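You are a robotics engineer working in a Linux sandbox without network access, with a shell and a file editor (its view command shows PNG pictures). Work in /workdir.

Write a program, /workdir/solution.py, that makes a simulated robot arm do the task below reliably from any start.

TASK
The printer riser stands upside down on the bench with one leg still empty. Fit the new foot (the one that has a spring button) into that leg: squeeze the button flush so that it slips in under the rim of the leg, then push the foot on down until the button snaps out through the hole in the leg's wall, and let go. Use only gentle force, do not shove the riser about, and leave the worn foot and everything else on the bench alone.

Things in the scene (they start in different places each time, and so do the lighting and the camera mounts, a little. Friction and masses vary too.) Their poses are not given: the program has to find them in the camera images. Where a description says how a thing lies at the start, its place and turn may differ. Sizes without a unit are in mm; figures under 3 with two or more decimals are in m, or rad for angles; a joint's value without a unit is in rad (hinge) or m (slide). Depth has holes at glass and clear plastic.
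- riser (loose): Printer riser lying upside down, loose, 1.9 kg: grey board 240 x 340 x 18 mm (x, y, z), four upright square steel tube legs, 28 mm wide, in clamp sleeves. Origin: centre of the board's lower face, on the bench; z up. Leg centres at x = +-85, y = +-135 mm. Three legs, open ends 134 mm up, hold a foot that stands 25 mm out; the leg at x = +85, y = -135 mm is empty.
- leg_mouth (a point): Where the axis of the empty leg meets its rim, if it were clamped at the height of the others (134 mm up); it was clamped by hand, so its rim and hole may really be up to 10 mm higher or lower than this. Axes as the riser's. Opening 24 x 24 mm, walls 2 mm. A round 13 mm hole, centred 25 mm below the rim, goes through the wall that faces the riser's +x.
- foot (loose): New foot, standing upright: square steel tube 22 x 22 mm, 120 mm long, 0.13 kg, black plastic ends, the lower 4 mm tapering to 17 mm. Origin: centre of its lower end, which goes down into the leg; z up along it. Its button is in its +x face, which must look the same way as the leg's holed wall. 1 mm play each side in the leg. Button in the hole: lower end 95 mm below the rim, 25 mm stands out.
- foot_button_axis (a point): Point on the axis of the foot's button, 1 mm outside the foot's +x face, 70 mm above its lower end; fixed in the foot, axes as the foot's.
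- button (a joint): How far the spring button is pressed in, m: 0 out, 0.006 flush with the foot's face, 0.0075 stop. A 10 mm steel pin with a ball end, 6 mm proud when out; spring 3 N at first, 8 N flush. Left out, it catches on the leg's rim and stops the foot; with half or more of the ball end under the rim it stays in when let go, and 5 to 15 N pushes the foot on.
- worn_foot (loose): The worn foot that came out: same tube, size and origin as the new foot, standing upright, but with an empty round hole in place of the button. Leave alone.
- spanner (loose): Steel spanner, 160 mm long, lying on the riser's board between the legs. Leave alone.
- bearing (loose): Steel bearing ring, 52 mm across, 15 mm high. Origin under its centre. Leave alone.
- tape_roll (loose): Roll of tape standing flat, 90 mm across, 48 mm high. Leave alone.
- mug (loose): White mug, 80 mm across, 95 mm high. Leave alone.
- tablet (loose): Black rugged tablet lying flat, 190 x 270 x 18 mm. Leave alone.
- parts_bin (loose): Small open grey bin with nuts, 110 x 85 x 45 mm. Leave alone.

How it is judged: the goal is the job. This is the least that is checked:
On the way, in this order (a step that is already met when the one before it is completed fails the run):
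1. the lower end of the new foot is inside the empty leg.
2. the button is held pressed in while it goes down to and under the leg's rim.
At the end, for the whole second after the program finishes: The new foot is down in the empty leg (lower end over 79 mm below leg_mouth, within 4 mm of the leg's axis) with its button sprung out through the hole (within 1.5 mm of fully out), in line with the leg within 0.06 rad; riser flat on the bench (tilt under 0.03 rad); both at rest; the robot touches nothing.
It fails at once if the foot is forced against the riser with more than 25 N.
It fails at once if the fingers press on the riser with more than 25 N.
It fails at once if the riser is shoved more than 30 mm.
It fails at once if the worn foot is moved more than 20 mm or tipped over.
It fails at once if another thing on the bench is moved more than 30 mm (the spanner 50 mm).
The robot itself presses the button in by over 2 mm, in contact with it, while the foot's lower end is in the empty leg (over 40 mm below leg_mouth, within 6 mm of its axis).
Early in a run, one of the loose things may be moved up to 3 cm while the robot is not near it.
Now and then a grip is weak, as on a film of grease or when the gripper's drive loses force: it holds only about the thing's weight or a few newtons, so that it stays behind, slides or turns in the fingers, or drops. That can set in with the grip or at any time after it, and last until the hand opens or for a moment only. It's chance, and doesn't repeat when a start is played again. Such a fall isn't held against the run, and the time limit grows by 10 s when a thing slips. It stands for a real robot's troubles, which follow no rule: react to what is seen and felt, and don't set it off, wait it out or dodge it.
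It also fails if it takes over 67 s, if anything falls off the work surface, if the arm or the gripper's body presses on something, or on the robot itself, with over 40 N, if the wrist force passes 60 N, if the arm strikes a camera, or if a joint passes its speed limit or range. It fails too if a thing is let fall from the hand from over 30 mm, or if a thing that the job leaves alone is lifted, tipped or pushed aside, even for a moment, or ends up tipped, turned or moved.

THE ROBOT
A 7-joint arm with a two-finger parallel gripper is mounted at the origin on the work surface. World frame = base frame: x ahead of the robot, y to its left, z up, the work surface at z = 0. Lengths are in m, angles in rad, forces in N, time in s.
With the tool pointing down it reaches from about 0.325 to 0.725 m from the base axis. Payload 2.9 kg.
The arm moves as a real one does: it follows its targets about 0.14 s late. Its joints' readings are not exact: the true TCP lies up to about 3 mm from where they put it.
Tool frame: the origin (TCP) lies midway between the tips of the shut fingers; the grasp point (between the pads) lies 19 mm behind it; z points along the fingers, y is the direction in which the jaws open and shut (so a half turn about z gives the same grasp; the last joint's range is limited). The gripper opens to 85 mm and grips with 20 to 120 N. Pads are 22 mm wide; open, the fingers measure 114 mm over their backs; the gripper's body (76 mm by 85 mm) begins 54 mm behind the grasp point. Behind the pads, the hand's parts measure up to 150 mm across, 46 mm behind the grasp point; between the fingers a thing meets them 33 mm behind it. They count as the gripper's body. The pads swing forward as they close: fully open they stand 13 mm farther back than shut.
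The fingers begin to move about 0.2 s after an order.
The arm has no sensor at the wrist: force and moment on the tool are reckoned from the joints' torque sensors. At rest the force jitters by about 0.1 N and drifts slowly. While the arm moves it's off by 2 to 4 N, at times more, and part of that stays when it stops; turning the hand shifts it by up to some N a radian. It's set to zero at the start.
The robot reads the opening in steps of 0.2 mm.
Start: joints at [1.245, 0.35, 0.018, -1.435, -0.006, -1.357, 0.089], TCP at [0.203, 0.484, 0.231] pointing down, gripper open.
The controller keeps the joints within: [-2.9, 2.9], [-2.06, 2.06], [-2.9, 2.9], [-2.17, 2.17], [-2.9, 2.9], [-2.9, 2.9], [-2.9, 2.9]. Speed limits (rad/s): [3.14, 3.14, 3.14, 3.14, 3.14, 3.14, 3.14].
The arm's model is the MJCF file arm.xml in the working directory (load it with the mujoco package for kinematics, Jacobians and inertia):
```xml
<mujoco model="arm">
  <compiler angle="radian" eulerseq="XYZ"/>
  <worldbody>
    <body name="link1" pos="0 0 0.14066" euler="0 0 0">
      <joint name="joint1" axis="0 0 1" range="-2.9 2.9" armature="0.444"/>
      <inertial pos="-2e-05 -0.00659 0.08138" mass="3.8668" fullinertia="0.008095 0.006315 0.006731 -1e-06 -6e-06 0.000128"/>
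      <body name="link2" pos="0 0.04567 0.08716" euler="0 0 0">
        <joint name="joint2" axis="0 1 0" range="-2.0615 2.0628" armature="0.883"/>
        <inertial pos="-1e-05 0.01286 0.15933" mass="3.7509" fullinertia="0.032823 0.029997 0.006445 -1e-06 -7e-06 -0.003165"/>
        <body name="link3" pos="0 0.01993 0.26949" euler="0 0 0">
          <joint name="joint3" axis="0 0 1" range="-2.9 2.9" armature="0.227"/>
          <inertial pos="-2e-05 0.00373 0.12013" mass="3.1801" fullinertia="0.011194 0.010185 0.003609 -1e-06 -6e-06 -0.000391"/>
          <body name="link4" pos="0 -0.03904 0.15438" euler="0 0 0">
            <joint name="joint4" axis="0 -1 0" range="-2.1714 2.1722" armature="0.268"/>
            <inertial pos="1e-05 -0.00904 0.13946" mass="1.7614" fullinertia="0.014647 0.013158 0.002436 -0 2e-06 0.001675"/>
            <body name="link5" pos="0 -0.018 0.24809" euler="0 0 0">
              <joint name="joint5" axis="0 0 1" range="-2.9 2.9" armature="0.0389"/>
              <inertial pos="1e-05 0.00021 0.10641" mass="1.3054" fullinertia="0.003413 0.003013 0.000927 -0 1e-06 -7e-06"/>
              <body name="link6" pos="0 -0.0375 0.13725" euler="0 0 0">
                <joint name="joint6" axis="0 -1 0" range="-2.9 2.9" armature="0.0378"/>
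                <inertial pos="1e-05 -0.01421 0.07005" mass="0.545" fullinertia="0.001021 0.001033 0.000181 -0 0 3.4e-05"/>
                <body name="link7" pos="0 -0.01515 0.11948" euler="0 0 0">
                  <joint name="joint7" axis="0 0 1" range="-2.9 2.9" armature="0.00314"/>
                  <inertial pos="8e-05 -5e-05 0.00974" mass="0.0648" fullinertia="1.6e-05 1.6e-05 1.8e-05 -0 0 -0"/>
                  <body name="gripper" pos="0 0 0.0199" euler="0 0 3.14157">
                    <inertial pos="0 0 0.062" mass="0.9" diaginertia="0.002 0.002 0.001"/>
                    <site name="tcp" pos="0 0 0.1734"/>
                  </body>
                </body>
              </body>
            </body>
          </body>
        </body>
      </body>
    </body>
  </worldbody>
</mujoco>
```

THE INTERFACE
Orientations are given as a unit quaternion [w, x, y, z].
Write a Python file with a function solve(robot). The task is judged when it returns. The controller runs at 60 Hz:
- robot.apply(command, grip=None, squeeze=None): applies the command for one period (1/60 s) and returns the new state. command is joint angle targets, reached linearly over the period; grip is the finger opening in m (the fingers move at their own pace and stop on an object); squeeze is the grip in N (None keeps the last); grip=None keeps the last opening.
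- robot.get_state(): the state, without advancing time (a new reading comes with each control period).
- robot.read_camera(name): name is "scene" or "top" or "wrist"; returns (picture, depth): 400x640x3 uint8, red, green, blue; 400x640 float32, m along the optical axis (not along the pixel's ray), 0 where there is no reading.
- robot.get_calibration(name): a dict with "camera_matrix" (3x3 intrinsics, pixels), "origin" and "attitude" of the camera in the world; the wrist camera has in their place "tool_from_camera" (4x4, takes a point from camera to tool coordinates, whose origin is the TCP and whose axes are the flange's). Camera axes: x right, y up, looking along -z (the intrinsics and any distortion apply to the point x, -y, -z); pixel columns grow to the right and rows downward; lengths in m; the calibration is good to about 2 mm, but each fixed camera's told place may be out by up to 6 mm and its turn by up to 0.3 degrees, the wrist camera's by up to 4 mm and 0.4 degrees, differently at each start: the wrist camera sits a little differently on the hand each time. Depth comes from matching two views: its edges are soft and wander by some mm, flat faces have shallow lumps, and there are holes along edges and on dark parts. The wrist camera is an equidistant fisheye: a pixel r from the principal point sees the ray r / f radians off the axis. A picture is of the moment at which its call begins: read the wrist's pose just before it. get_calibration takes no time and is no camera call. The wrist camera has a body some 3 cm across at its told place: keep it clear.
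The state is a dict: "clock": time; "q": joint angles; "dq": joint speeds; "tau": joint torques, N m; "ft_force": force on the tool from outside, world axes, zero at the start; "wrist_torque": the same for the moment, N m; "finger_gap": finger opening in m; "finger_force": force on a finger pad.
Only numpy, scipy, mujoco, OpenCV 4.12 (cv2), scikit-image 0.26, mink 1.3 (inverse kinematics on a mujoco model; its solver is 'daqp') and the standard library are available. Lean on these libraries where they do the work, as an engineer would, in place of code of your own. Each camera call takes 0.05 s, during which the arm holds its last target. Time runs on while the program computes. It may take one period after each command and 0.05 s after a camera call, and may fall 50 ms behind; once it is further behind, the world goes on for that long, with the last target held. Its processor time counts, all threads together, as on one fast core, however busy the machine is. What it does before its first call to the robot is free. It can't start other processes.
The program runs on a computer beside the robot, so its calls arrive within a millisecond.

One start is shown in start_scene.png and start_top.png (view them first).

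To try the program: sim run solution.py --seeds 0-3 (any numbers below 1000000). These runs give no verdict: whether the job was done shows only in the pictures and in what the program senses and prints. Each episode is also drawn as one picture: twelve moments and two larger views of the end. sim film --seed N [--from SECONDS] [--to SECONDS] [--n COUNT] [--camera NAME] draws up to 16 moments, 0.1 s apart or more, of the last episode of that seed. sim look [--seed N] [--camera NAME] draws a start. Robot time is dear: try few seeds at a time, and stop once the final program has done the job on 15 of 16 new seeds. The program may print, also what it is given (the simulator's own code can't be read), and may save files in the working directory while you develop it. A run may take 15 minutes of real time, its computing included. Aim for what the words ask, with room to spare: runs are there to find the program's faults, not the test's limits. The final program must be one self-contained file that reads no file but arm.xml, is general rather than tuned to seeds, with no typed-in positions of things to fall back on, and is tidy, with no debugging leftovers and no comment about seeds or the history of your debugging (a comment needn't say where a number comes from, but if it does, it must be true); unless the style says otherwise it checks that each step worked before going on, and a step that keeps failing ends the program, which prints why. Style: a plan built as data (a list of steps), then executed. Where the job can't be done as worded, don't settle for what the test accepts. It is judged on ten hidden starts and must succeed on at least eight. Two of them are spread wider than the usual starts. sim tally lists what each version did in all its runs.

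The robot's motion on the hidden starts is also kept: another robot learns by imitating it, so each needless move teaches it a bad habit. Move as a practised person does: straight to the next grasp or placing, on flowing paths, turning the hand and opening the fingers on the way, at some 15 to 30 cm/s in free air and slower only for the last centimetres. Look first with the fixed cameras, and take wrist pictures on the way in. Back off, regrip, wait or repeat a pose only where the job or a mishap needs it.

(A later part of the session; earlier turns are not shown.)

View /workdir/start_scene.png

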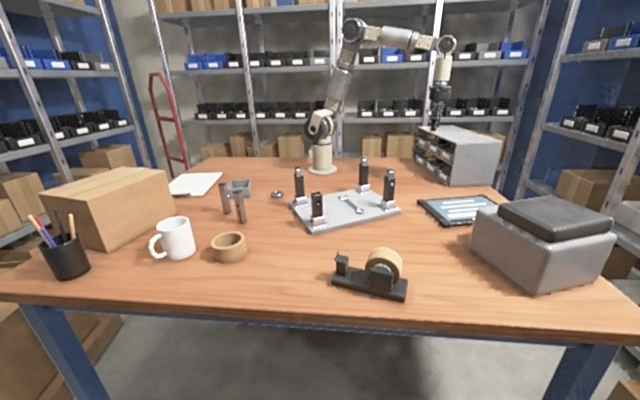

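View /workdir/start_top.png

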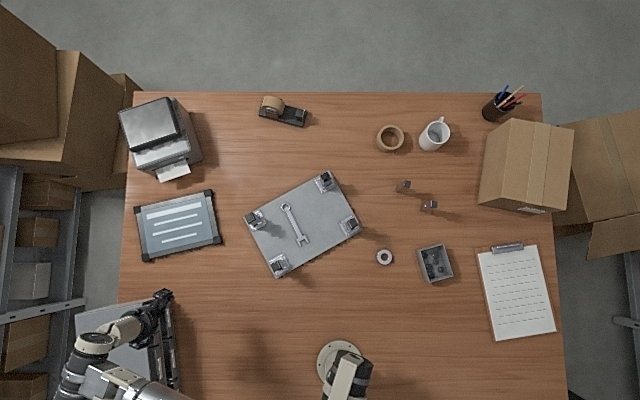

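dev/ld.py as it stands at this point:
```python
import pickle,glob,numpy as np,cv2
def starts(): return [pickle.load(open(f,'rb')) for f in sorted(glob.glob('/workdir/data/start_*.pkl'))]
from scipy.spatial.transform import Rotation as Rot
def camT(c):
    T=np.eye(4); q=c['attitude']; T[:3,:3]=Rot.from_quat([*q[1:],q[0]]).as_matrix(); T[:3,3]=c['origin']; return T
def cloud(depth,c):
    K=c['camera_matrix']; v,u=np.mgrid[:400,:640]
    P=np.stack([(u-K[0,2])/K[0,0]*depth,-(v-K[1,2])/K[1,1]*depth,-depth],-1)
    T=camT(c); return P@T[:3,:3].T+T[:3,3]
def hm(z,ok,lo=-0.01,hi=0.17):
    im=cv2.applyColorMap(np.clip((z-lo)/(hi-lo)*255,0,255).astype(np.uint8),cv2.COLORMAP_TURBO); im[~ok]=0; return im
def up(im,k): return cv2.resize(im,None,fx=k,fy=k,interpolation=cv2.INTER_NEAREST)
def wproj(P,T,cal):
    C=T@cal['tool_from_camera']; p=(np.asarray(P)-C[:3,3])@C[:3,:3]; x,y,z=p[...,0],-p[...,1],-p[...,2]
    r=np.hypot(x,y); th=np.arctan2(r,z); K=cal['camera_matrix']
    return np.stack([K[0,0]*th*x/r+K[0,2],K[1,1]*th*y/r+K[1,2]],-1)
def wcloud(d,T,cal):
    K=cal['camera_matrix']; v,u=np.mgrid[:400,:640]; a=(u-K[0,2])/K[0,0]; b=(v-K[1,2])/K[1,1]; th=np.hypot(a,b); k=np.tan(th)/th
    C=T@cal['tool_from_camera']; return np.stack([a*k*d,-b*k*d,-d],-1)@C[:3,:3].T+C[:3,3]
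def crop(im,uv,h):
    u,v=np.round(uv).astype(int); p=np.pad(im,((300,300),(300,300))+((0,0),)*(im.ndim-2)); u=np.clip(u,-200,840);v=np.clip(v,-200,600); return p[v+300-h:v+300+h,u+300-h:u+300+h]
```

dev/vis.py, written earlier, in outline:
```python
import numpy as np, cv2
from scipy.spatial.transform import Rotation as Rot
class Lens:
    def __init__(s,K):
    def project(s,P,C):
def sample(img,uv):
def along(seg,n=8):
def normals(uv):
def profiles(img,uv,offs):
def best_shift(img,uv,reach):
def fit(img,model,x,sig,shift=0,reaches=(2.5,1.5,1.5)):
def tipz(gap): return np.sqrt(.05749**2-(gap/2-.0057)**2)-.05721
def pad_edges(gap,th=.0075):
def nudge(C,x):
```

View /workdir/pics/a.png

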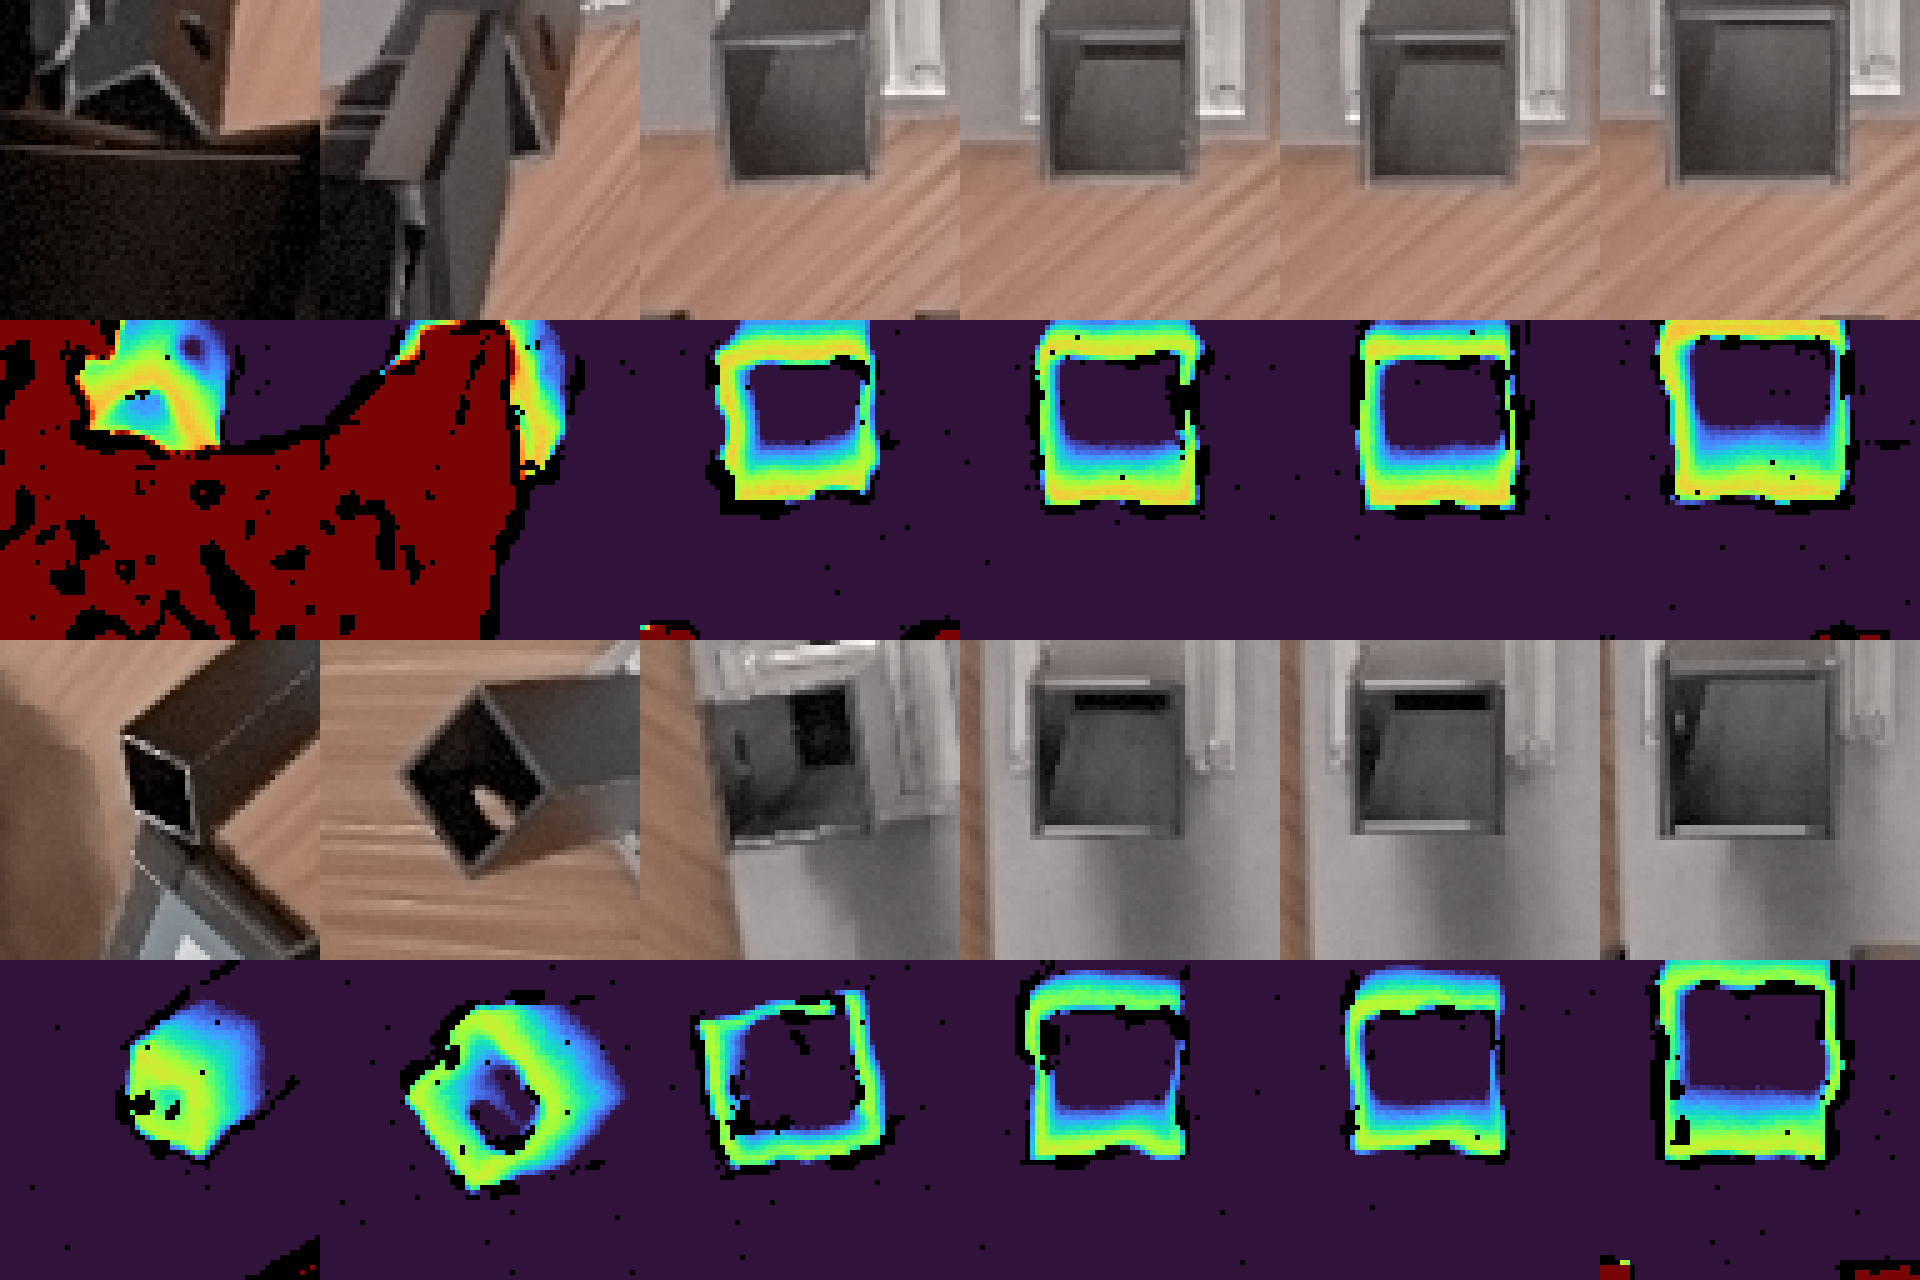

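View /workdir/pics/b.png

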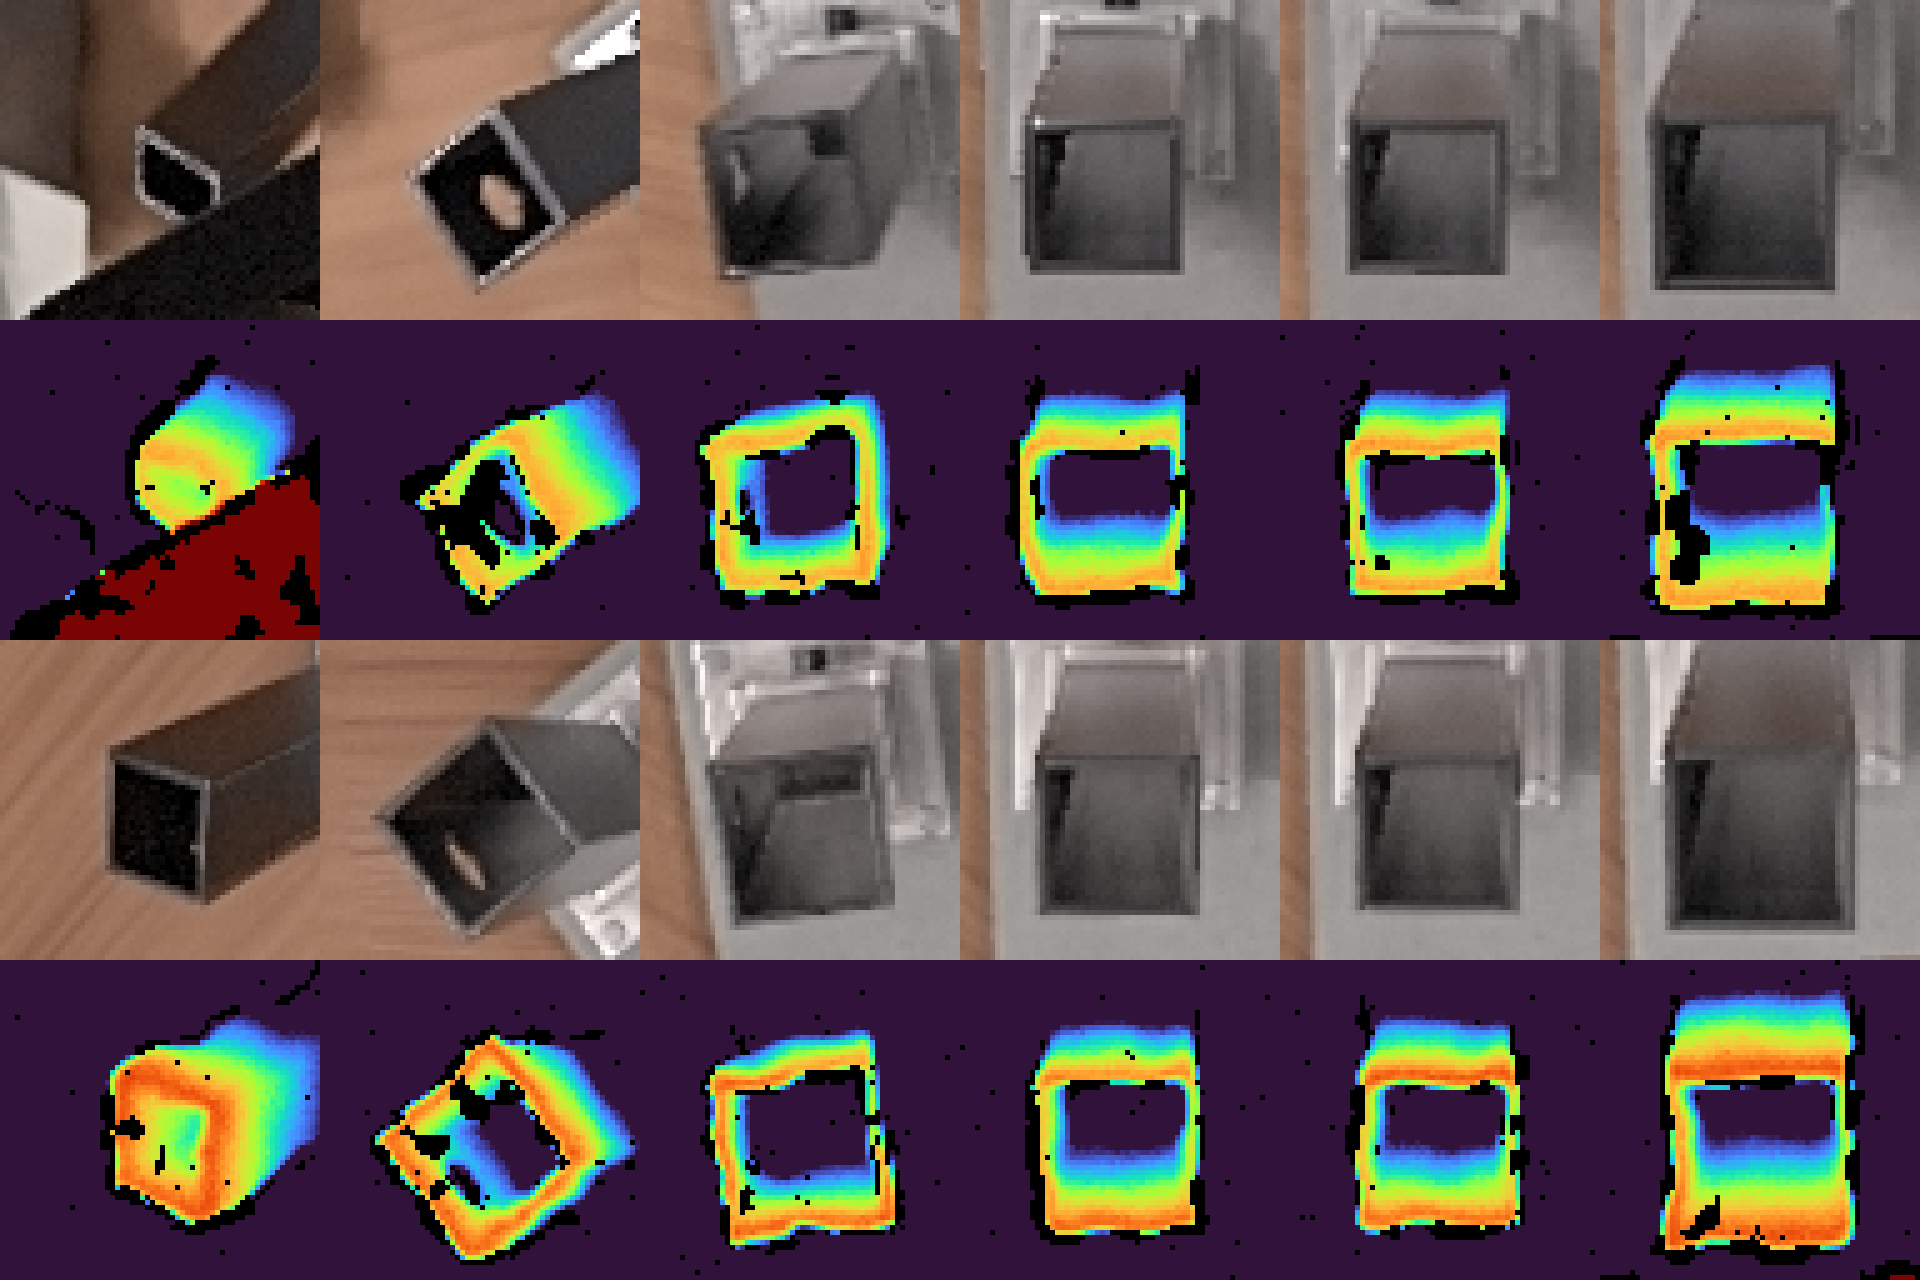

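```bash
cd /workdir/dev; cat > t7.py <<'E'
from ld import *
from vis import *
from scipy import ndimage as ndi
import time
np.set_printoptions(suppress=True,linewidth=200)
def dirs(yaw): a=yaw+np.arange(4)*np.pi/2; return np.stack([np.cos(a),np.sin(a),0*a],1)
def square(c,yaw,half,drop=0):
    n=dirs(yaw); t=np.roll(n,-1,0); m=c+half*n-np.outer(np.ones(4)*drop,[0,0,1])
    return np.concatenate([np.stack([m-half*t,m],1),np.stack([m,m+half*t],1)])
def cap(p,C,guess,band):
    W=(L.rays*p['d'][...,None])@C[:3,:3].T+C[:3,3]
    m=(p['d']>0)&(abs(W[...,2]-.12)<.008)&(np.linalg.norm(W[...,:2]-guess,axis=-1)<.045)
    lab,n=ndi.label(m); best=None
    for i in range(1,n+1):
        Q=W[lab==i]
        if len(Q)<60: continue
        z=np.percentile(Q[:,2],75); Q=Q[Q[:,2]>z-.003]; lo,hi=np.percentile(Q[:,:2],[2,98],axis=0); c=(lo+hi)/2
        if (hi-lo).min()>.015 and (best is None or np.linalg.norm(c-guess)<np.linalg.norm(best[:2]-guess)): best=np.r_[c,np.median(Q[np.linalg.norm(Q[:,:2]-c,axis=1)<.008,2])]
    if best is None: return
    rgb=p['rgb'].astype(np.float32); img=np.dstack([rgb[...,0]-rgb[...,2],.3*rgb[...,1]])
    def model(x):
        c=np.r_[x[:2],best[2]]; return L.project(along(square(c,x[2],.011,band*(dirs(x[2])@(C[:3,3]-c)>.011)),5),C)
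    R=[(best_shift(img,model([*best[:2],y]),3),y) for y in np.arange(0,np.pi/2,.12)]
    (sh,sc),y=max(R,key=lambda r:r[0][1])
    x,e,st=fit(img,model,[*best[:2],y],[.004,.004,.2],sh,(2,1.5,1.5))
    return np.r_[x[:2],best[2]],x[2],e,st,model(x),W
def faces(p,C,c,yaw,W):
    out=[]; o=C[:3,3]; rgb=p['rgb'].astype(float)
    for n in dirs(yaw):
        B=c+.012*n-[0,0,.05]; u,v=np.round(L.project(B,C)).astype(int); r=14
        if not(r<=u<640-r and r<=v<400-r): out.append(None); continue
        s=np.s_[v-r:v+r+1,u-r:u+r+1]; ray=L.rays[s]@C[:3,:3].T; ray/=np.linalg.norm(ray,axis=-1,keepdims=True)
        t=ray@(B-o); miss=np.linalg.norm(ray*t[...,None]+o-B,axis=-1)
        hit=o+ray*((c[2]-o[2])/ray[...,2])[...,None]-c; free=abs(hit@dirs(yaw)[:2].T).max(-1)>.012
        w=W[s]; val=p['d'][s]>0
        blocked=val&(np.linalg.norm(w[...,:2]-c[:2],axis=-1)>.025)&(w[...,2]>.085)
        ball=(miss<.0038)&free; ring=(miss>.0062)&(miss<.009)&free; fr=n@(o-c)
        if fr<0 or ball.sum()<8 or blocked[miss<.009].any(): out.append(None); continue
        I=rgb[s]; ch=(I[...,0]-I[...,2])/I.sum(-1); bl=I[...,2]
        off=(w-c)@n; near=val&(np.linalg.norm(w[...,:2]-c[:2],axis=-1)<.022)
        out.append((fr*1e3,np.linalg.norm(B-o)*1e3,ch[ball].mean()/np.median(ch[ring]),bl[ball].mean()/np.median(bl[ring]),bl[ball].max()/np.median(bl[ring]),np.percentile(bl[ball],15)/np.median(bl[ring]),1e3*(np.median(off[ball&near])-np.median(off[ring&near])),L.project(B,C)))
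    return out
rows=[]
for fn in sorted(glob.glob('../data/ex1_*')):
    D=pickle.load(open(fn,'rb')); L=Lens(D['cal']['camera_matrix']); print(fn)
    for f in D['feet']:
        print(' foot',f); row=[]
        for i in (7,8,9,10,11,14,15,16,17,18):
            p=D['pics'][i]; C=p['T']@D['cal']['tool_from_camera']; r=cap(p,C,f,.004)
            if r is None: row.append(np.zeros((192,192,3),np.uint8)); continue
            c,yaw,e,st,uv,W=r; print('  ',i,(c*1e3).round(1),round(np.degrees(yaw)%90,1),e.round(1),st.round())
            F=faces(p,C,c,yaw,W)
            for j,o in enumerate(F):
                if o: print('          face',round(np.degrees(yaw+j*np.pi/2)%360),np.round(o[:-1],2))
            m=L.project(c-[0,0,.02],C).round(); row.append(draw(p['rgb'],np.vstack([uv.reshape(-1,2)]+[o[-1] for o in F if o]),(m[0]-32,m[1]-32,m[0]+32,m[1]+32),3))
        rows.append(np.hstack(row))
cv2.imwrite('../pics/a.png',np.vstack(rows))
E
python t7.py 2>/dev/null
```

View /workdir/pics/a.png

```text
../data/ex1_0.480.pkl
 foot [ 0.53229408 -0.27323246]
   7 [ 532.  -277.4  117.3] 26.2 [ 0.8 -0.5  0.2 -0.1  0.3 -0.4  0.2 -0.1] [12.  7. 12. 15. 11.  8. 14. 14.]
   8 [ 555.4 -286.8  117.8] 27.8 [ 0.9 -0.5  0.4 -0.   0.6 -0.2  0.2 -0.1] [12.  6. 15. 14. 14.  6. 14. 13.]
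          face 28 [ 18.09 429.07   0.99   1.07   1.19   0.9    2.59]
   9 [ 556.1 -286.5  119. ] 25.8 [ 1.  -0.3  0.2 -0.   1.  -0.   0.1 -0.1] [11.  6. 13. 12. 11.  6. 12. 11.]
          face 116 [182.34 348.6    0.56   1.26   2.56   1.05   3.39]
          face 206 [ 10.37 354.47   1.02   1.1    1.31   0.86   3.62]
   10 [ 556.3 -287.1  119.6] 25.9 [ 0.5  1.   0.8  0.1  0.4  1.3  0.7 -0. ] [12.  5.  9. 12. 11.  6. 12. 10.]
          face 116 [ 83.59 312.96   0.5    1.35   3.18   0.98   2.05]
          face 206 [ 24.99 315.2    1.02   0.9    1.11   0.82   1.43]
   11 [ 556.9 -287.7  120. ] 25.6 [0.2 0.7 0.9 0.1 0.3 0.4 1.1 0.1] [10.  8.  8.  9.  9.  5.  9. 10.]
          face 116 [ 10.58 305.51   0.42   1.43   2.75   0.92  -3.48]
          face 206 [ 36.71 304.48   0.97   0.95   1.03   0.89  -0.12]
   14 [ 557.9 -289.3  120.4] 25.8 [0.  0.1 1.1 1.3 0.1 0.1 1.1 1.1] [13. 11. 11.  7. 17.  8.  8.  8.]
          face 206 [ 48.16 308.91   0.97   0.97   1.05   0.94  -0.43]
          face 296 [ 57.05 308.57   1.03   0.96   1.02   0.9    0.28]
   15 [ 558.8 -286.4  120. ] 26.1 [1.  1.4 0.1 0.  1.1 1.2 0.  0.1] [ 7.  8. 13. 14.  6.  9. 13. 13.]
          face 26 [ 64.1  271.83   1.     0.99   1.07   0.95  -0.58]
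          face 116 [ 43.74 272.73   0.54   1.13   2.78   0.81   1.36]
   16 [ 558.8 -286.6  119.7] 26.0 [0.8 1.3 0.  0.  0.9 1.1 0.  0. ] [ 5.  5. 14. 15.  5.  7. 14. 15.]
          face 26 [ 64.21 222.98   1.01   0.99   1.05   0.95   0.39]
          face 116 [ 43.84 224.07   0.56   1.1    2.74   0.8    1.9 ]
   17 [ 560.5 -289.5  120. ] 25.5 [0.1 1.3 1.2 0.1 0.  1.3 1.3 0.1] [11. 10.  8. 12. 11.  9.  8. 12.]
          face 115 [ 25.35 264.56   0.41   1.25   2.54   0.92  -1.16]
          face 205 [ 33.16 264.21   1.02   0.89   0.97   0.83  -0.85]
   18 [ 560.3 -289.5  119.8] 25.7 [ 0.1  1.3  1.3 -0.  -0.   1.5  1.3  0. ] [12.  6.  8. 12. 13.  5.  7. 14.]
          face 116 [ 25.4  215.27   0.48   1.15   2.62   0.96   1.1 ]
          face 206 [ 32.8  214.86   1.     0.92   1.01   0.87  -0.05]
 foot [ 0.52760628 -0.21110691]
   7 [ 525.7 -214.9  118.3] 69.1 [-0.4 -0.2  0.1 -0.1 -0.1 -0.  -0.1  0. ] [ 7.  7.  6. 14.  6.  6. 15. 11.]
          face 69 [259.33 460.96   1.02   0.95   1.04   0.91  -0.64]
          face 159 [240.99 461.44   0.99   1.03   1.07   0.99  -0.  ]
   8 [ 526.8 -215.2  118.5] 69.4 [-0.1  0.4 -0.   0.   0.5 -0.1  0.1  0. ] [ 7.  7. 11.  9.  6.  8.  5. 12.]
          face 69 [157.02 373.74   1.     0.96   1.03   0.93   1.64]
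          face 159 [162.07 373.58   0.99   1.01   1.08   0.98   0.34]
   9 [ 527.6 -215.7  119.3] 66.8 [0.2 0.8 0.6 0.1 0.9 0.9 0.7 0.5] [10.  7. 11.  7.  9.  8.  6. 10.]
          face 67 [ 58.07 320.16   1.01   0.99   1.06   0.98  -0.2 ]
          face 157 [ 90.3  318.95   0.89   1.07   1.13   1.03   0.82]
   10 [ 528.1 -216.6  120.2] 69.1 [ 0.1  0.9  1.1  0.1 -0.   1.1  1.   0.3] [15. 12.  8. 10. 14. 11.  8. 16.]
          face 159 [ 26.53 303.86   0.78   1.05   1.21   0.88  -3.22]
          face 249 [ 16.73 304.25   1.03   0.9    0.94   0.88  -4.08]
   11 [ 529.3 -217.2  120.6] 69.5 [0.1 0.7 1.  0.3 0.  0.6 1.  0.5] [17. 13.  9. 12. 16. 13.  8. 15.]
          face 249 [ 75.4  309.76   1.01   1.01   1.07   0.97   0.74]
          face 339 [ 17.51 312.     0.95   1.08   1.28   0.85   1.91]
   14 [ 530.6 -217.7  121. ] 69.7 [0.1 0.3 0.5 1.3 0.  0.3 0.5 0.8] [19. 15.  9. 12. 17. 17.  6. 15.]
          face 250 [131.94 329.09   0.99   1.02   1.06   0.98  -0.02]
          face 340 [ 58.18 331.77   1.01   1.09   1.73   0.82   0.6 ]
   15 [ 531.1 -215.9  120.4] 69.8 [ 1.1  0.1  0.1  1.2  1.  -0.   0.2  1.1] [10. 14. 14.  7. 13. 14. 14.  7.]
          face 70 [ 20.04 270.32   1.     0.93   1.04   0.87   0.8 ]
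          face 340 [ 62.99 268.41   1.01   0.93   1.1    0.83  -0.24]
   16 [ 531.3 -216.   120.2] 69.7 [ 1.3  0.2  0.   0.9  1.2 -0.1  0.2  0.9] [ 9. 14. 15.  5. 12. 14. 15.  7.]
          face 70 [ 20.01 221.11   1.01   0.97   1.14   0.87   1.7 ]
          face 340 [ 62.94 218.77   1.02   0.93   1.16   0.8    0.82]
   17 [ 532.8 -219.1  120.3] 68.9 [0.  0.8 1.1 0.1 0.  0.7 1.2 0.1] [18. 12.  9. 16. 16. 11.  8. 18.]
          face 249 [ 62.38 266.81   1.01   1.     1.06   0.99   0.47]
          face 339 [  9.96 269.15   0.9    1.17   1.45   0.85   1.76]
   18 [ 532.8 -219.4  120.2] 69.0 [0.  1.2 0.8 0.2 0.1 1.3 1.1 0.1] [21. 13.  7. 15. 17. 12.  7. 18.]
          face 249 [ 62.01 218.02   1.02   1.     1.06   0.97   0.28]
          face 339 [  9.94 220.87   0.96   1.02   1.38   0.73   3.34]
../data/ex1_0.595.pkl
 foot [ 0.61124158 -0.30090341]
   8 [ 631.5 -303.4  116.3] 22.2 [ 0.  -0.7  0.1 -0.8  0.2 -0.5  1.1 -0.6] [17. 13. 11. 13. 12. 14. 11. 17.]
          face 112 [290.3  423.6    0.57   1.55   4.05   0.95   4.19]
          face 202 [ 89.2  429.26   1.11   1.     1.37   0.81   0.13]
   9 [ 633.2 -303.7  117.2] 25.5 [-0.  -0.2 -0.1 -0.4  0.  -0.4  0.1 -0.5] [ 0.  9.  9.  9.  0. 10.  9.  9.]
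          face 115 [163.79 354.43   0.51   1.5    3.67   0.91   2.76]
          face 205 [ 93.65 356.8    1.32   0.72   1.28   0.62   0.6 ]
   14 [ 634.3 -304.6  119.3] 25.5 [-0.3 -0.2 -0.2 -0.1 -0.4 -0.  -0.3 -0.5] [13. 16. 13.  6. 11. 18. 11. 14.]
          face 205 [137.93 343.44   1.     1.01   1.08   0.97  -1.24]
          face 295 [102.72 344.67   1.03   0.99   1.3    0.95  -0.16]
   15 [ 633.7 -305.5  119.1] 24.8 [ 0.2 -0.1  0.1  0.8 -0.6  0.3 -0.1 -1.1] [ 0. 14. 12. 13.  2. 18. 12.  7.]
          face 205 [107.04 280.76   0.99   1.01   1.1    0.97  -0.31]
          face 295 [ 27.62 284.13   1.02   0.96   1.23   0.77   1.37]
   17 [ 632.3 -306.4  119.6] 23.9 [-0.9 -1.1 -0.2  0.1 -0.9 -0.  -0.  -0.2] [ 9. 12. 12. 10.  8. 11. 14. 16.]
          face 204 [202.27 328.7    0.98   1.02   1.06   0.99  -0.81]
          face 294 [ 54.56 334.05   1.06   1.17   1.63   0.87   1.07]
   18 [ 634.2 -306.9  119.9] 34.0 [-0.1  0.2 -1.4  0.  -1.1  0.9 -0.9 -0. ] [15.  1.  6. 10.  6.  1.  4. 16.]
          face 214 [209.96 290.66   1.     1.     1.1    0.98   0.16]
          face 304 [ 16.77 298.53   0.93   1.     1.23   0.69   2.85]
 foot [ 0.47764458 -0.36852253]
   7 [ 477.4 -364.4  115.8] 52.5 [-0.6 -0.3 -0.1 -0.8 -0.4 -0.1 -0.3 -0.4] [ 6.  9.  7. 12.  6. 12. 11.  8.]
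          face 53 [293.69 528.68   1.03   0.95   1.     0.92   0.86]
          face 143 [325.93 527.95   0.98   1.03   1.12   0.99   1.54]
   8 [ 478.2 -362.4  116.9] 57.6 [-0.8  0.2  0.1 -0.   0.9 -0.  -0.1  0.2] [ 9. 11. 15. 13.  9. 12. 17. 12.]
          face 58 [227.52 420.     1.     0.99   1.03   0.96   0.36]
          face 148 [190.51 421.05   1.05   0.96   1.02   0.91  -0.41]
   9 [ 479.  -362.   117.7] 57.8 [0.5 0.6 0.1 0.1 0.4 0.5 0.  0.1] [ 9.  8. 15. 16.  7. 11. 14. 15.]
          face 58 [140.01 343.24   1.01   0.99   1.06   0.96  -0.17]
          face 148 [ 89.07 345.02   1.11   0.94   1.03   0.91   0.11]
   10 [ 480.2 -361.7  118.6] 58.2 [0.9 0.4 0.1 0.8 1.1 0.3 0.1 0.5] [ 8. 16. 11. 14.  9. 16. 12. 15.]
          face 58 [ 65.18 309.84   0.94   1.04   1.14   0.99  -1.5 ]
          face 148 [  5.62 312.14   0.91   1.04   1.15   0.94   5.34]
   11 [ 481.  -362.2  119.2] 58.4 [0.8 0.2 0.1 0.9 0.6 0.1 0.2 0.8] [12. 13. 15. 10. 13. 14. 14. 11.]
          face 58 [ 10.29 309.61   0.97   0.97   1.01   0.95   0.99]
          face 328 [ 54.91 307.88   1.1    0.87   1.03   0.77  -1.1 ]
   14 [ 480.5 -362.8  119.5] 57.3 [0.3 0.  0.9 0.3 0.1 0.2 1.1 0.6] [19. 14. 12.  9. 13. 14. 11.  9.]
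          face 237 [ 39.32 323.81   1.06   0.97   1.36   0.69   0.13]
          face 327 [112.57 321.08   1.11   0.81   1.16   0.47  -0.51]
   15 [ 481.2 -362.4  119.6] 58.0 [1.1 0.1 0.2 1.  1.  0.1 0.1 0.8] [11. 13. 15. 10. 13. 14. 16.  9.]
          face 58 [ 24.42 270.19   0.79   1.08   1.22   0.98   0.77]
          face 328 [ 63.66 268.44   1.03   0.91   1.07   0.75   0.32]
   16 [ 481.3 -362.5  119.7] 57.3 [1.3 0.1 0.1 0.7 1.3 0.  0.1 0.6] [11. 15. 16.  9. 12. 15. 17.  8.]
          face 57 [ 24.16 221.83   0.81   1.12   1.24   1.02   1.2 ]
          face 327 [ 63.16 219.71   1.03   0.9    1.28   0.66   0.66]
   17 [ 479.9 -364.3  119.5] 57.3 [0.1 0.1 1.1 1.  0.  0.3 1.1 0.7] [14. 14. 10. 12. 13. 16.  8. 12.]
          face 237 [ 67.94 270.21   0.97   1.02   1.14   0.97   0.04]
          face 327 [ 31.14 271.84   1.18   0.84   1.16   0.64   0.4 ]
   18 [ 479.9 -364.7  119.8] 57.5 [ 0.1  0.1  0.7  1.1 -0.   0.2  0.9  1.1] [15. 15.  7. 11. 14. 17.  6. 13.]
          face 237 [ 67.63 221.59   0.99   1.01   1.14   0.96   0.21]
          face 327 [ 30.96 223.57   0.97   1.08   1.54   0.79   0.64]
../data/ex1_0.607.pkl
 foot [ 0.5199839  -0.28990705]
   7 [ 510.1 -295.7  117.4] 48.8 [-0.2 -0.1  0.2 -0.2  0.   0.  -0.2  0.1] [10. 11. 12. 15.  8. 11. 16. 15.]
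          face 49 [217.49 515.42   1.06   0.87   1.1    0.69   1.65]
          face 139 [359.93 512.09   1.     1.02   1.06   1.     0.26]
   8 [ 511.2 -294.5  117.8] 49.0 [ 0.1 -0.   0.1 -0.1  0.3 -0.   0.  -0. ] [11. 10. 15. 21.  8. 10. 17. 19.]
          face 49 [143.02 415.8    0.97   0.95   1.18   0.82   0.61]
          face 139 [250.97 412.67   0.98   1.02   1.06   1.     0.55]
   9 [ 512.2 -293.7  118.2] 48.3 [0.6 0.5 0.1 0.  1.  0.6 0.1 0.2] [12.  9. 17. 17. 10. 10. 16. 17.]
          face 48 [ 74.06 345.03   0.92   1.04   1.26   0.95   1.65]
          face 138 [149.26 342.4    0.97   1.01   1.08   0.97   0.55]
   10 [ 512.3 -293.7  118.3] 49.0 [0.6 1.1 0.5 0.1 0.5 1.1 0.4 0. ] [14.  9. 11. 16. 12.  8. 15. 15.]
          face 49 [ 19.79 311.5    0.91   1.05   1.22   0.99   0.37]
          face 139 [ 63.39 309.81   0.95   1.03   1.09   1.     0.41]
   11 [ 512.8 -294.6  118.4] 47.3 [0.1 0.8 1.1 0.2 0.1 0.8 1.1 0.3] [16. 16. 11. 16. 18. 12. 12. 16.]
          face 227 [ 21.53 305.11   1.01   0.92   1.18   0.82  -5.22]
   14 [ 513.3 -293.8  118.4] 48.1 [0.2 0.9 1.1 0.3 0.2 0.9 1.1 0.3] [18. 13. 13. 13. 18. 12. 13. 14.]
          face 228 [ 61.21 312.99   1.01   0.98   1.03   0.95  -0.74]
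          face 318 [ 58.45 313.09   1.08   0.96   1.03   0.93   0.73]
   15 [ 513.2 -292.3  118.6] 48.5 [0.8 0.5 0.1 1.  1.2 0.4 0.  0.7] [ 9. 12. 18. 14. 10. 16. 18. 12.]
          face 48 [ 96.89 277.22   0.87   1.     1.21   0.83  -0.24]
          face 138 [ 18.83 280.58   0.96   1.04   1.15   1.     2.62]
   16 [ 512.7 -291.8  118.6] 48.6 [0.  1.1 0.  0.2 0.  1.1 0.  0.1] [ 9. 11. 15. 16.  9. 14. 17. 14.]
          face 49 [ 96.56 230.26   0.79   1.     1.28   0.75   0.78]
          face 139 [ 17.8  234.33   1.     1.02   1.16   0.96   2.47]
   17 [ 512.9 -289.8  118.3] 48.4 [0.3 1.2 1.1 0.1 0.1 1.3 1.  0.1] [16. 12. 11. 21. 16. 11. 18. 19.]
          face 138 [ 34.11 264.66   0.91   0.97   1.06   0.9   -1.42]
          face 228 [  2.63 266.09   1.04   0.91   0.96   0.87   1.47]
   18 [ 513.  -289.8  118.2] 48.3 [0.3 1.3 1.2 0.1 0.2 1.3 1.1 0. ] [19.  9. 12. 21. 20.  8. 20. 22.]
          face 138 [ 34.18 215.01   0.91   1.01   1.1    0.94  -0.61]
 foot [ 0.49348309 -0.19953818]
   7 [ 500.3 -196.5  117.9] 71.8 [ 0.2  0.  -0.   0.   0.2  0.   0.1 -0. ] [ 9. 13. 11. 23.  9. 10. 16. 20.]
          face 72 [249.78 438.77   1.01   0.98   1.07   0.96  -0.04]
          face 162 [205.93 439.97   1.02   0.97   1.01   0.94  -0.02]
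   8 [ 501.3 -195.6  117.9] 69.9 [0.7 0.3 0.2 0.1 0.9 0.5 0.1 0.2] [10. 11. 11. 19.  9. 12. 14. 17.]
          face 70 [133.76 356.51   1.02   0.97   1.03   0.95   0.8 ]
          face 160 [139.97 356.3    0.99   1.02   1.08   0.99   0.12]
   9 [ 502.  -194.7  118.5] 70.4 [0.9 1.  0.  0.1 1.  1.1 0.1 0.1] [11. 10. 13. 18.  7. 12. 14. 16.]
          face 70 [ 34.95 312.78   0.88   1.02   1.1    0.97  -0.36]
          face 160 [ 67.52 311.53   1.01   1.     1.06   0.97  -0.79]
   10 [ 502.8 -197.   118.5] 70.3 [0.  0.6 1.2 0.6 0.  0.6 1.2 0.6] [15. 17.  7. 16. 14. 17.  9. 15.]
          face 160 [ 10.37 308.23   0.93   1.06   1.13   1.02   0.7 ]
          face 250 [ 46.46 306.82   0.57   1.11   1.42   1.02   1.67]
   11 [ 503.9 -196.5  118.3] 70.4 [0.1 0.3 1.1 0.8 0.1 0.4 0.9 0.6] [16. 18. 12. 13. 17. 18.  9. 16.]
          face 250 [108.9  321.61   0.51   1.14   1.52   1.04   3.22]
          face 340 [ 31.92 324.47   1.02   1.03   1.25   0.88   1.41]
   14 [ 504.3 -195.4  118.4] 69.6 [ 0.2  0.3  0.   0.8 -0.   0.6  0.1  0.6] [14. 19. 13. 13. 17. 19. 14. 15.]
          face 250 [167.5  349.08   0.48   1.25   1.96   0.99   2.83]
          face 340 [ 74.7  352.25   1.12   1.03   1.46   0.86   1.46]
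   15 [ 503.7 -194.2  118.4] 69.6 [0.5 0.1 0.7 1.2 0.9 0.2 0.6 1.1] [15. 20. 18. 13. 17. 18. 18. 11.]
          face 70 [  8.52 270.35   0.93   1.02   1.15   0.9    3.95]
          face 340 [ 60.46 268.03   0.99   1.03   1.1    1.     0.27]
   16 [ 503.8 -194.2  118.5] 70.3 [0.9 0.1 1.  0.9 0.8 0.  1.  0.6] [17. 18. 18.  8. 16. 19. 19.  9.]
          face 70 [  7.42 221.97   0.97   0.96   1.13   0.76   3.24]
          face 340 [ 60.37 219.08   1.02   1.01   1.08   0.99  -0.32]
   17 [ 503.8 -192.2  118.4] 71.0 [0.  0.7 1.1 0.8 0.1 0.7 1.  0.6] [16. 17. 10. 19. 17. 18.  8. 17.]
          face 251 [ 78.68 271.99   0.55   1.13   2.31   0.92   2.37]
          face 341 [  7.89 275.1    0.99   0.94   1.12   0.67   3.67]
   18 [ 504.  -192.3  118.4] 70.8 [0.  1.  0.9 0.9 0.1 0.9 0.8 0.7] [16. 18.  9. 17. 15. 18.  7. 16.]
          face 251 [ 78.65 223.99   0.37   1.24   2.09   1.05   3.47]
          face 341 [  7.93 227.75   1.02   0.97   1.2    0.67   3.29]
../data/ex1_0.643.pkl
 foot [ 0.59288505 -0.32297271]
   8 [ 584.2 -322.4  115.5] 49.3 [ 0.2 -0.4 -0.  -0.2 -0.1 -0.2  0.1 -0.1] [12. 12. 16. 21.  8. 11. 16. 18.]
          face 49 [106.84 443.61   1.1    0.9    1.21   0.67  -0.69]
          face 139 [305.76 438.2    0.97   1.03   1.07   1.     0.27]
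   9 [ 584.5 -322.2  116.9] 49.1 [ 0.5 -0.4  0.2 -0.2  0.3 -0.2  0.5 -0.1] [16. 10. 13. 19. 12. 13. 15. 19.]
          face 49 [ 36.67 366.51   0.99   1.01   1.15   0.94   1.19]
          face 139 [199.6  361.14   0.98   1.01   1.07   0.97   0.4 ]
   10 [ 584.1 -322.4  118.5] 50.8 [0.2 0.8 0.8 0.1 0.2 0.5 0.6 0. ] [18. 10. 11. 19. 18.  9. 15. 19.]
          face 141 [112.13 321.52   0.95   1.04   1.08   1.01   0.97]
          face 231 [ 17.3  325.04   1.03   0.95   1.09   0.91   2.78]
   11 [ 584.  -322.4  119.2] 49.7 [0.2 1.  1.1 0.1 0.2 1.1 1.1 0.2] [18. 13. 12. 19. 16. 10. 13. 19.]
          face 140 [ 47.09 312.9    0.86   1.06   1.12   1.04   0.07]
          face 230 [ 63.23 312.28   1.01   0.98   1.06   0.94  -0.05]
   14 [ 584.8 -322.6  119.9] 50.3 [0.2 0.4 0.9 0.1 0.1 0.5 0.9 0.2] [17. 12. 11. 18. 15. 12. 11. 17.]
          face 230 [105.15 316.25   1.01   1.     1.06   0.97   0.43]
          face 320 [ 11.72 319.77   1.02   0.94   1.11   0.67   3.55]
   15 [ 583.9 -322.1  117. ] 49.9 [ 0.2 -0.2  0.1 -0.3  0.3 -0.1  0.  -0.1] [11. 14. 15. 15. 10. 15. 14. 16.]
          face 50 [115.66 343.36   1.11   0.83   1.3    0.58   1.33]
          face 140 [192.32 340.67   0.89   1.07   1.15   1.03  -0.12]
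   16 [ 583.7 -321.8  117.6] 49.7 [-0.2 -0.1 -0.  -0.1  0.1 -0.1 -0.1 -0.2] [10. 15. 12. 14. 10. 14. 10. 17.]
          face 50 [113.68 305.31   1.12   0.81   1.19   0.53  -0.23]
          face 140 [192.03 302.22   0.96   0.98   1.05   0.95   0.41]
 foot [ 0.44114934 -0.10274824]
   7 [ 434.7 -105.4  117.1] 32.4 [ 0.5 -0.6  0.1 -0.8  0.8 -0.3  0.4 -0.3] [15. 11. 14. 14. 11. 14. 15. 12.]
          face 32 [ 63.56 364.54   0.99   0.94   1.06   0.82   1.62]
          face 122 [190.17 360.35   0.98   1.02   1.07   1.     0.13]
   8 [ 434.9 -105.2  118.4] 34.5 [ 0.1  1.  -0.   0.2 -0.   0.8  0.1  0.1] [13. 11. 18. 13. 10. 11. 16. 13.]
          face 34 [ 25.29 310.19   0.87   1.02   1.19   0.9   -0.67]
          face 124 [ 59.38 308.87   0.96   1.03   1.08   1.01   0.28]
   9 [ 435.6 -106.2  119.6] 33.7 [0.1 0.  0.1 0.6 0.  0.2 0.  1. ] [15. 13. 21.  8. 17. 14. 15. 11.]
          face 214 [ 13.45 309.59   0.9    1.03   1.13   0.99   4.39]
          face 304 [ 60.19 307.78   0.58   1.09   1.81   0.88   3.02]
   10 [ 438.7 -123.3  120.4] 34.5 [ 0.1 -0.4  0.2 -0.2  0.3 -0.4  0.6 -0.2] [18. 12. 17. 12. 18. 12. 12. 15.]
          face 215 [ 41.2  336.7    1.06   1.04   1.34   0.84   1.32]
          face 305 [143.66 333.03   0.57   1.14   1.76   0.99   3.66]
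   11 [ 438.6 -123.9  121.2] 33.4 [ 0.3 -0.7  0.5 -0.5  0.3 -0.6  0.9 -0.3] [17. 20. 14. 16. 38. 17. 13. 15.]
          face 213 [ 61.88 376.38   0.88   1.29   1.82   0.92   1.76]
          face 303 [218.39 371.36   0.62   1.12   1.75   1.     4.24]
   14 [ 442.4 -121.9  122. ] 38.7 [-0.1 -0.8  0.1 -0.3  0.  -1.2 -0.1 -0.6] [21.  7. 39. 17. 35. 26. 12.  8.]
          face 219 [114.87 421.86   0.98   1.06   1.18   0.98   3.01]
          face 309 [278.32 417.18   1.03   0.93   1.4    0.85   3.  ]
   15 [ 438.8 -122.8  119.4] 34.0 [0.2 0.2 0.  0.8 0.4 0.2 0.1 1. ] [ 9. 16. 17. 12.  9. 12. 16. 11.]
          face 34 [ 67.27 269.91   1.     1.01   1.05   0.99   1.37]
          face 304 [ 29.76 271.57   0.53   1.02   1.51   0.85   1.87]
   16 [ 439.1 -123.2  119.5] 34.4 [ 0.1  0.1 -0.3  1.1 -0.1  0.1  0.1  1. ] [ 9. 20.  6.  8. 11. 20.  1. 12.]
          face 34 [ 66.13 221.42   1.02   0.99   1.04   0.98  -0.29]
          face 304 [ 30.39 223.35   0.6    0.9    1.22   0.78   2.  ]
   17 [ 438.5 -121.1  119.5] 34.9 [0.3 0.3 0.4 0.9 0.2 0.2 0.5 0.6] [14. 13. 14.  9. 14. 14. 10. 14.]
          face 215 [ 33.9  266.29   0.99   0.89   1.01   0.81  -1.1 ]
          face 305 [ 39.25 266.05   0.49   1.02   1.6    0.82   1.68]
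   18 [ 438.4 -121.8  119.7] 34.4 [0.3 0.1 0.4 1.2 0.2 0.1 0.7 1.2] [13. 12. 11. 10. 11. 15. 10. 12.]
          face 214 [ 32.61 216.81   0.99   0.91   1.1    0.84  -0.23]
          face 304 [ 38.7  216.47   0.48   0.96   1.52   0.79   2.54]
```

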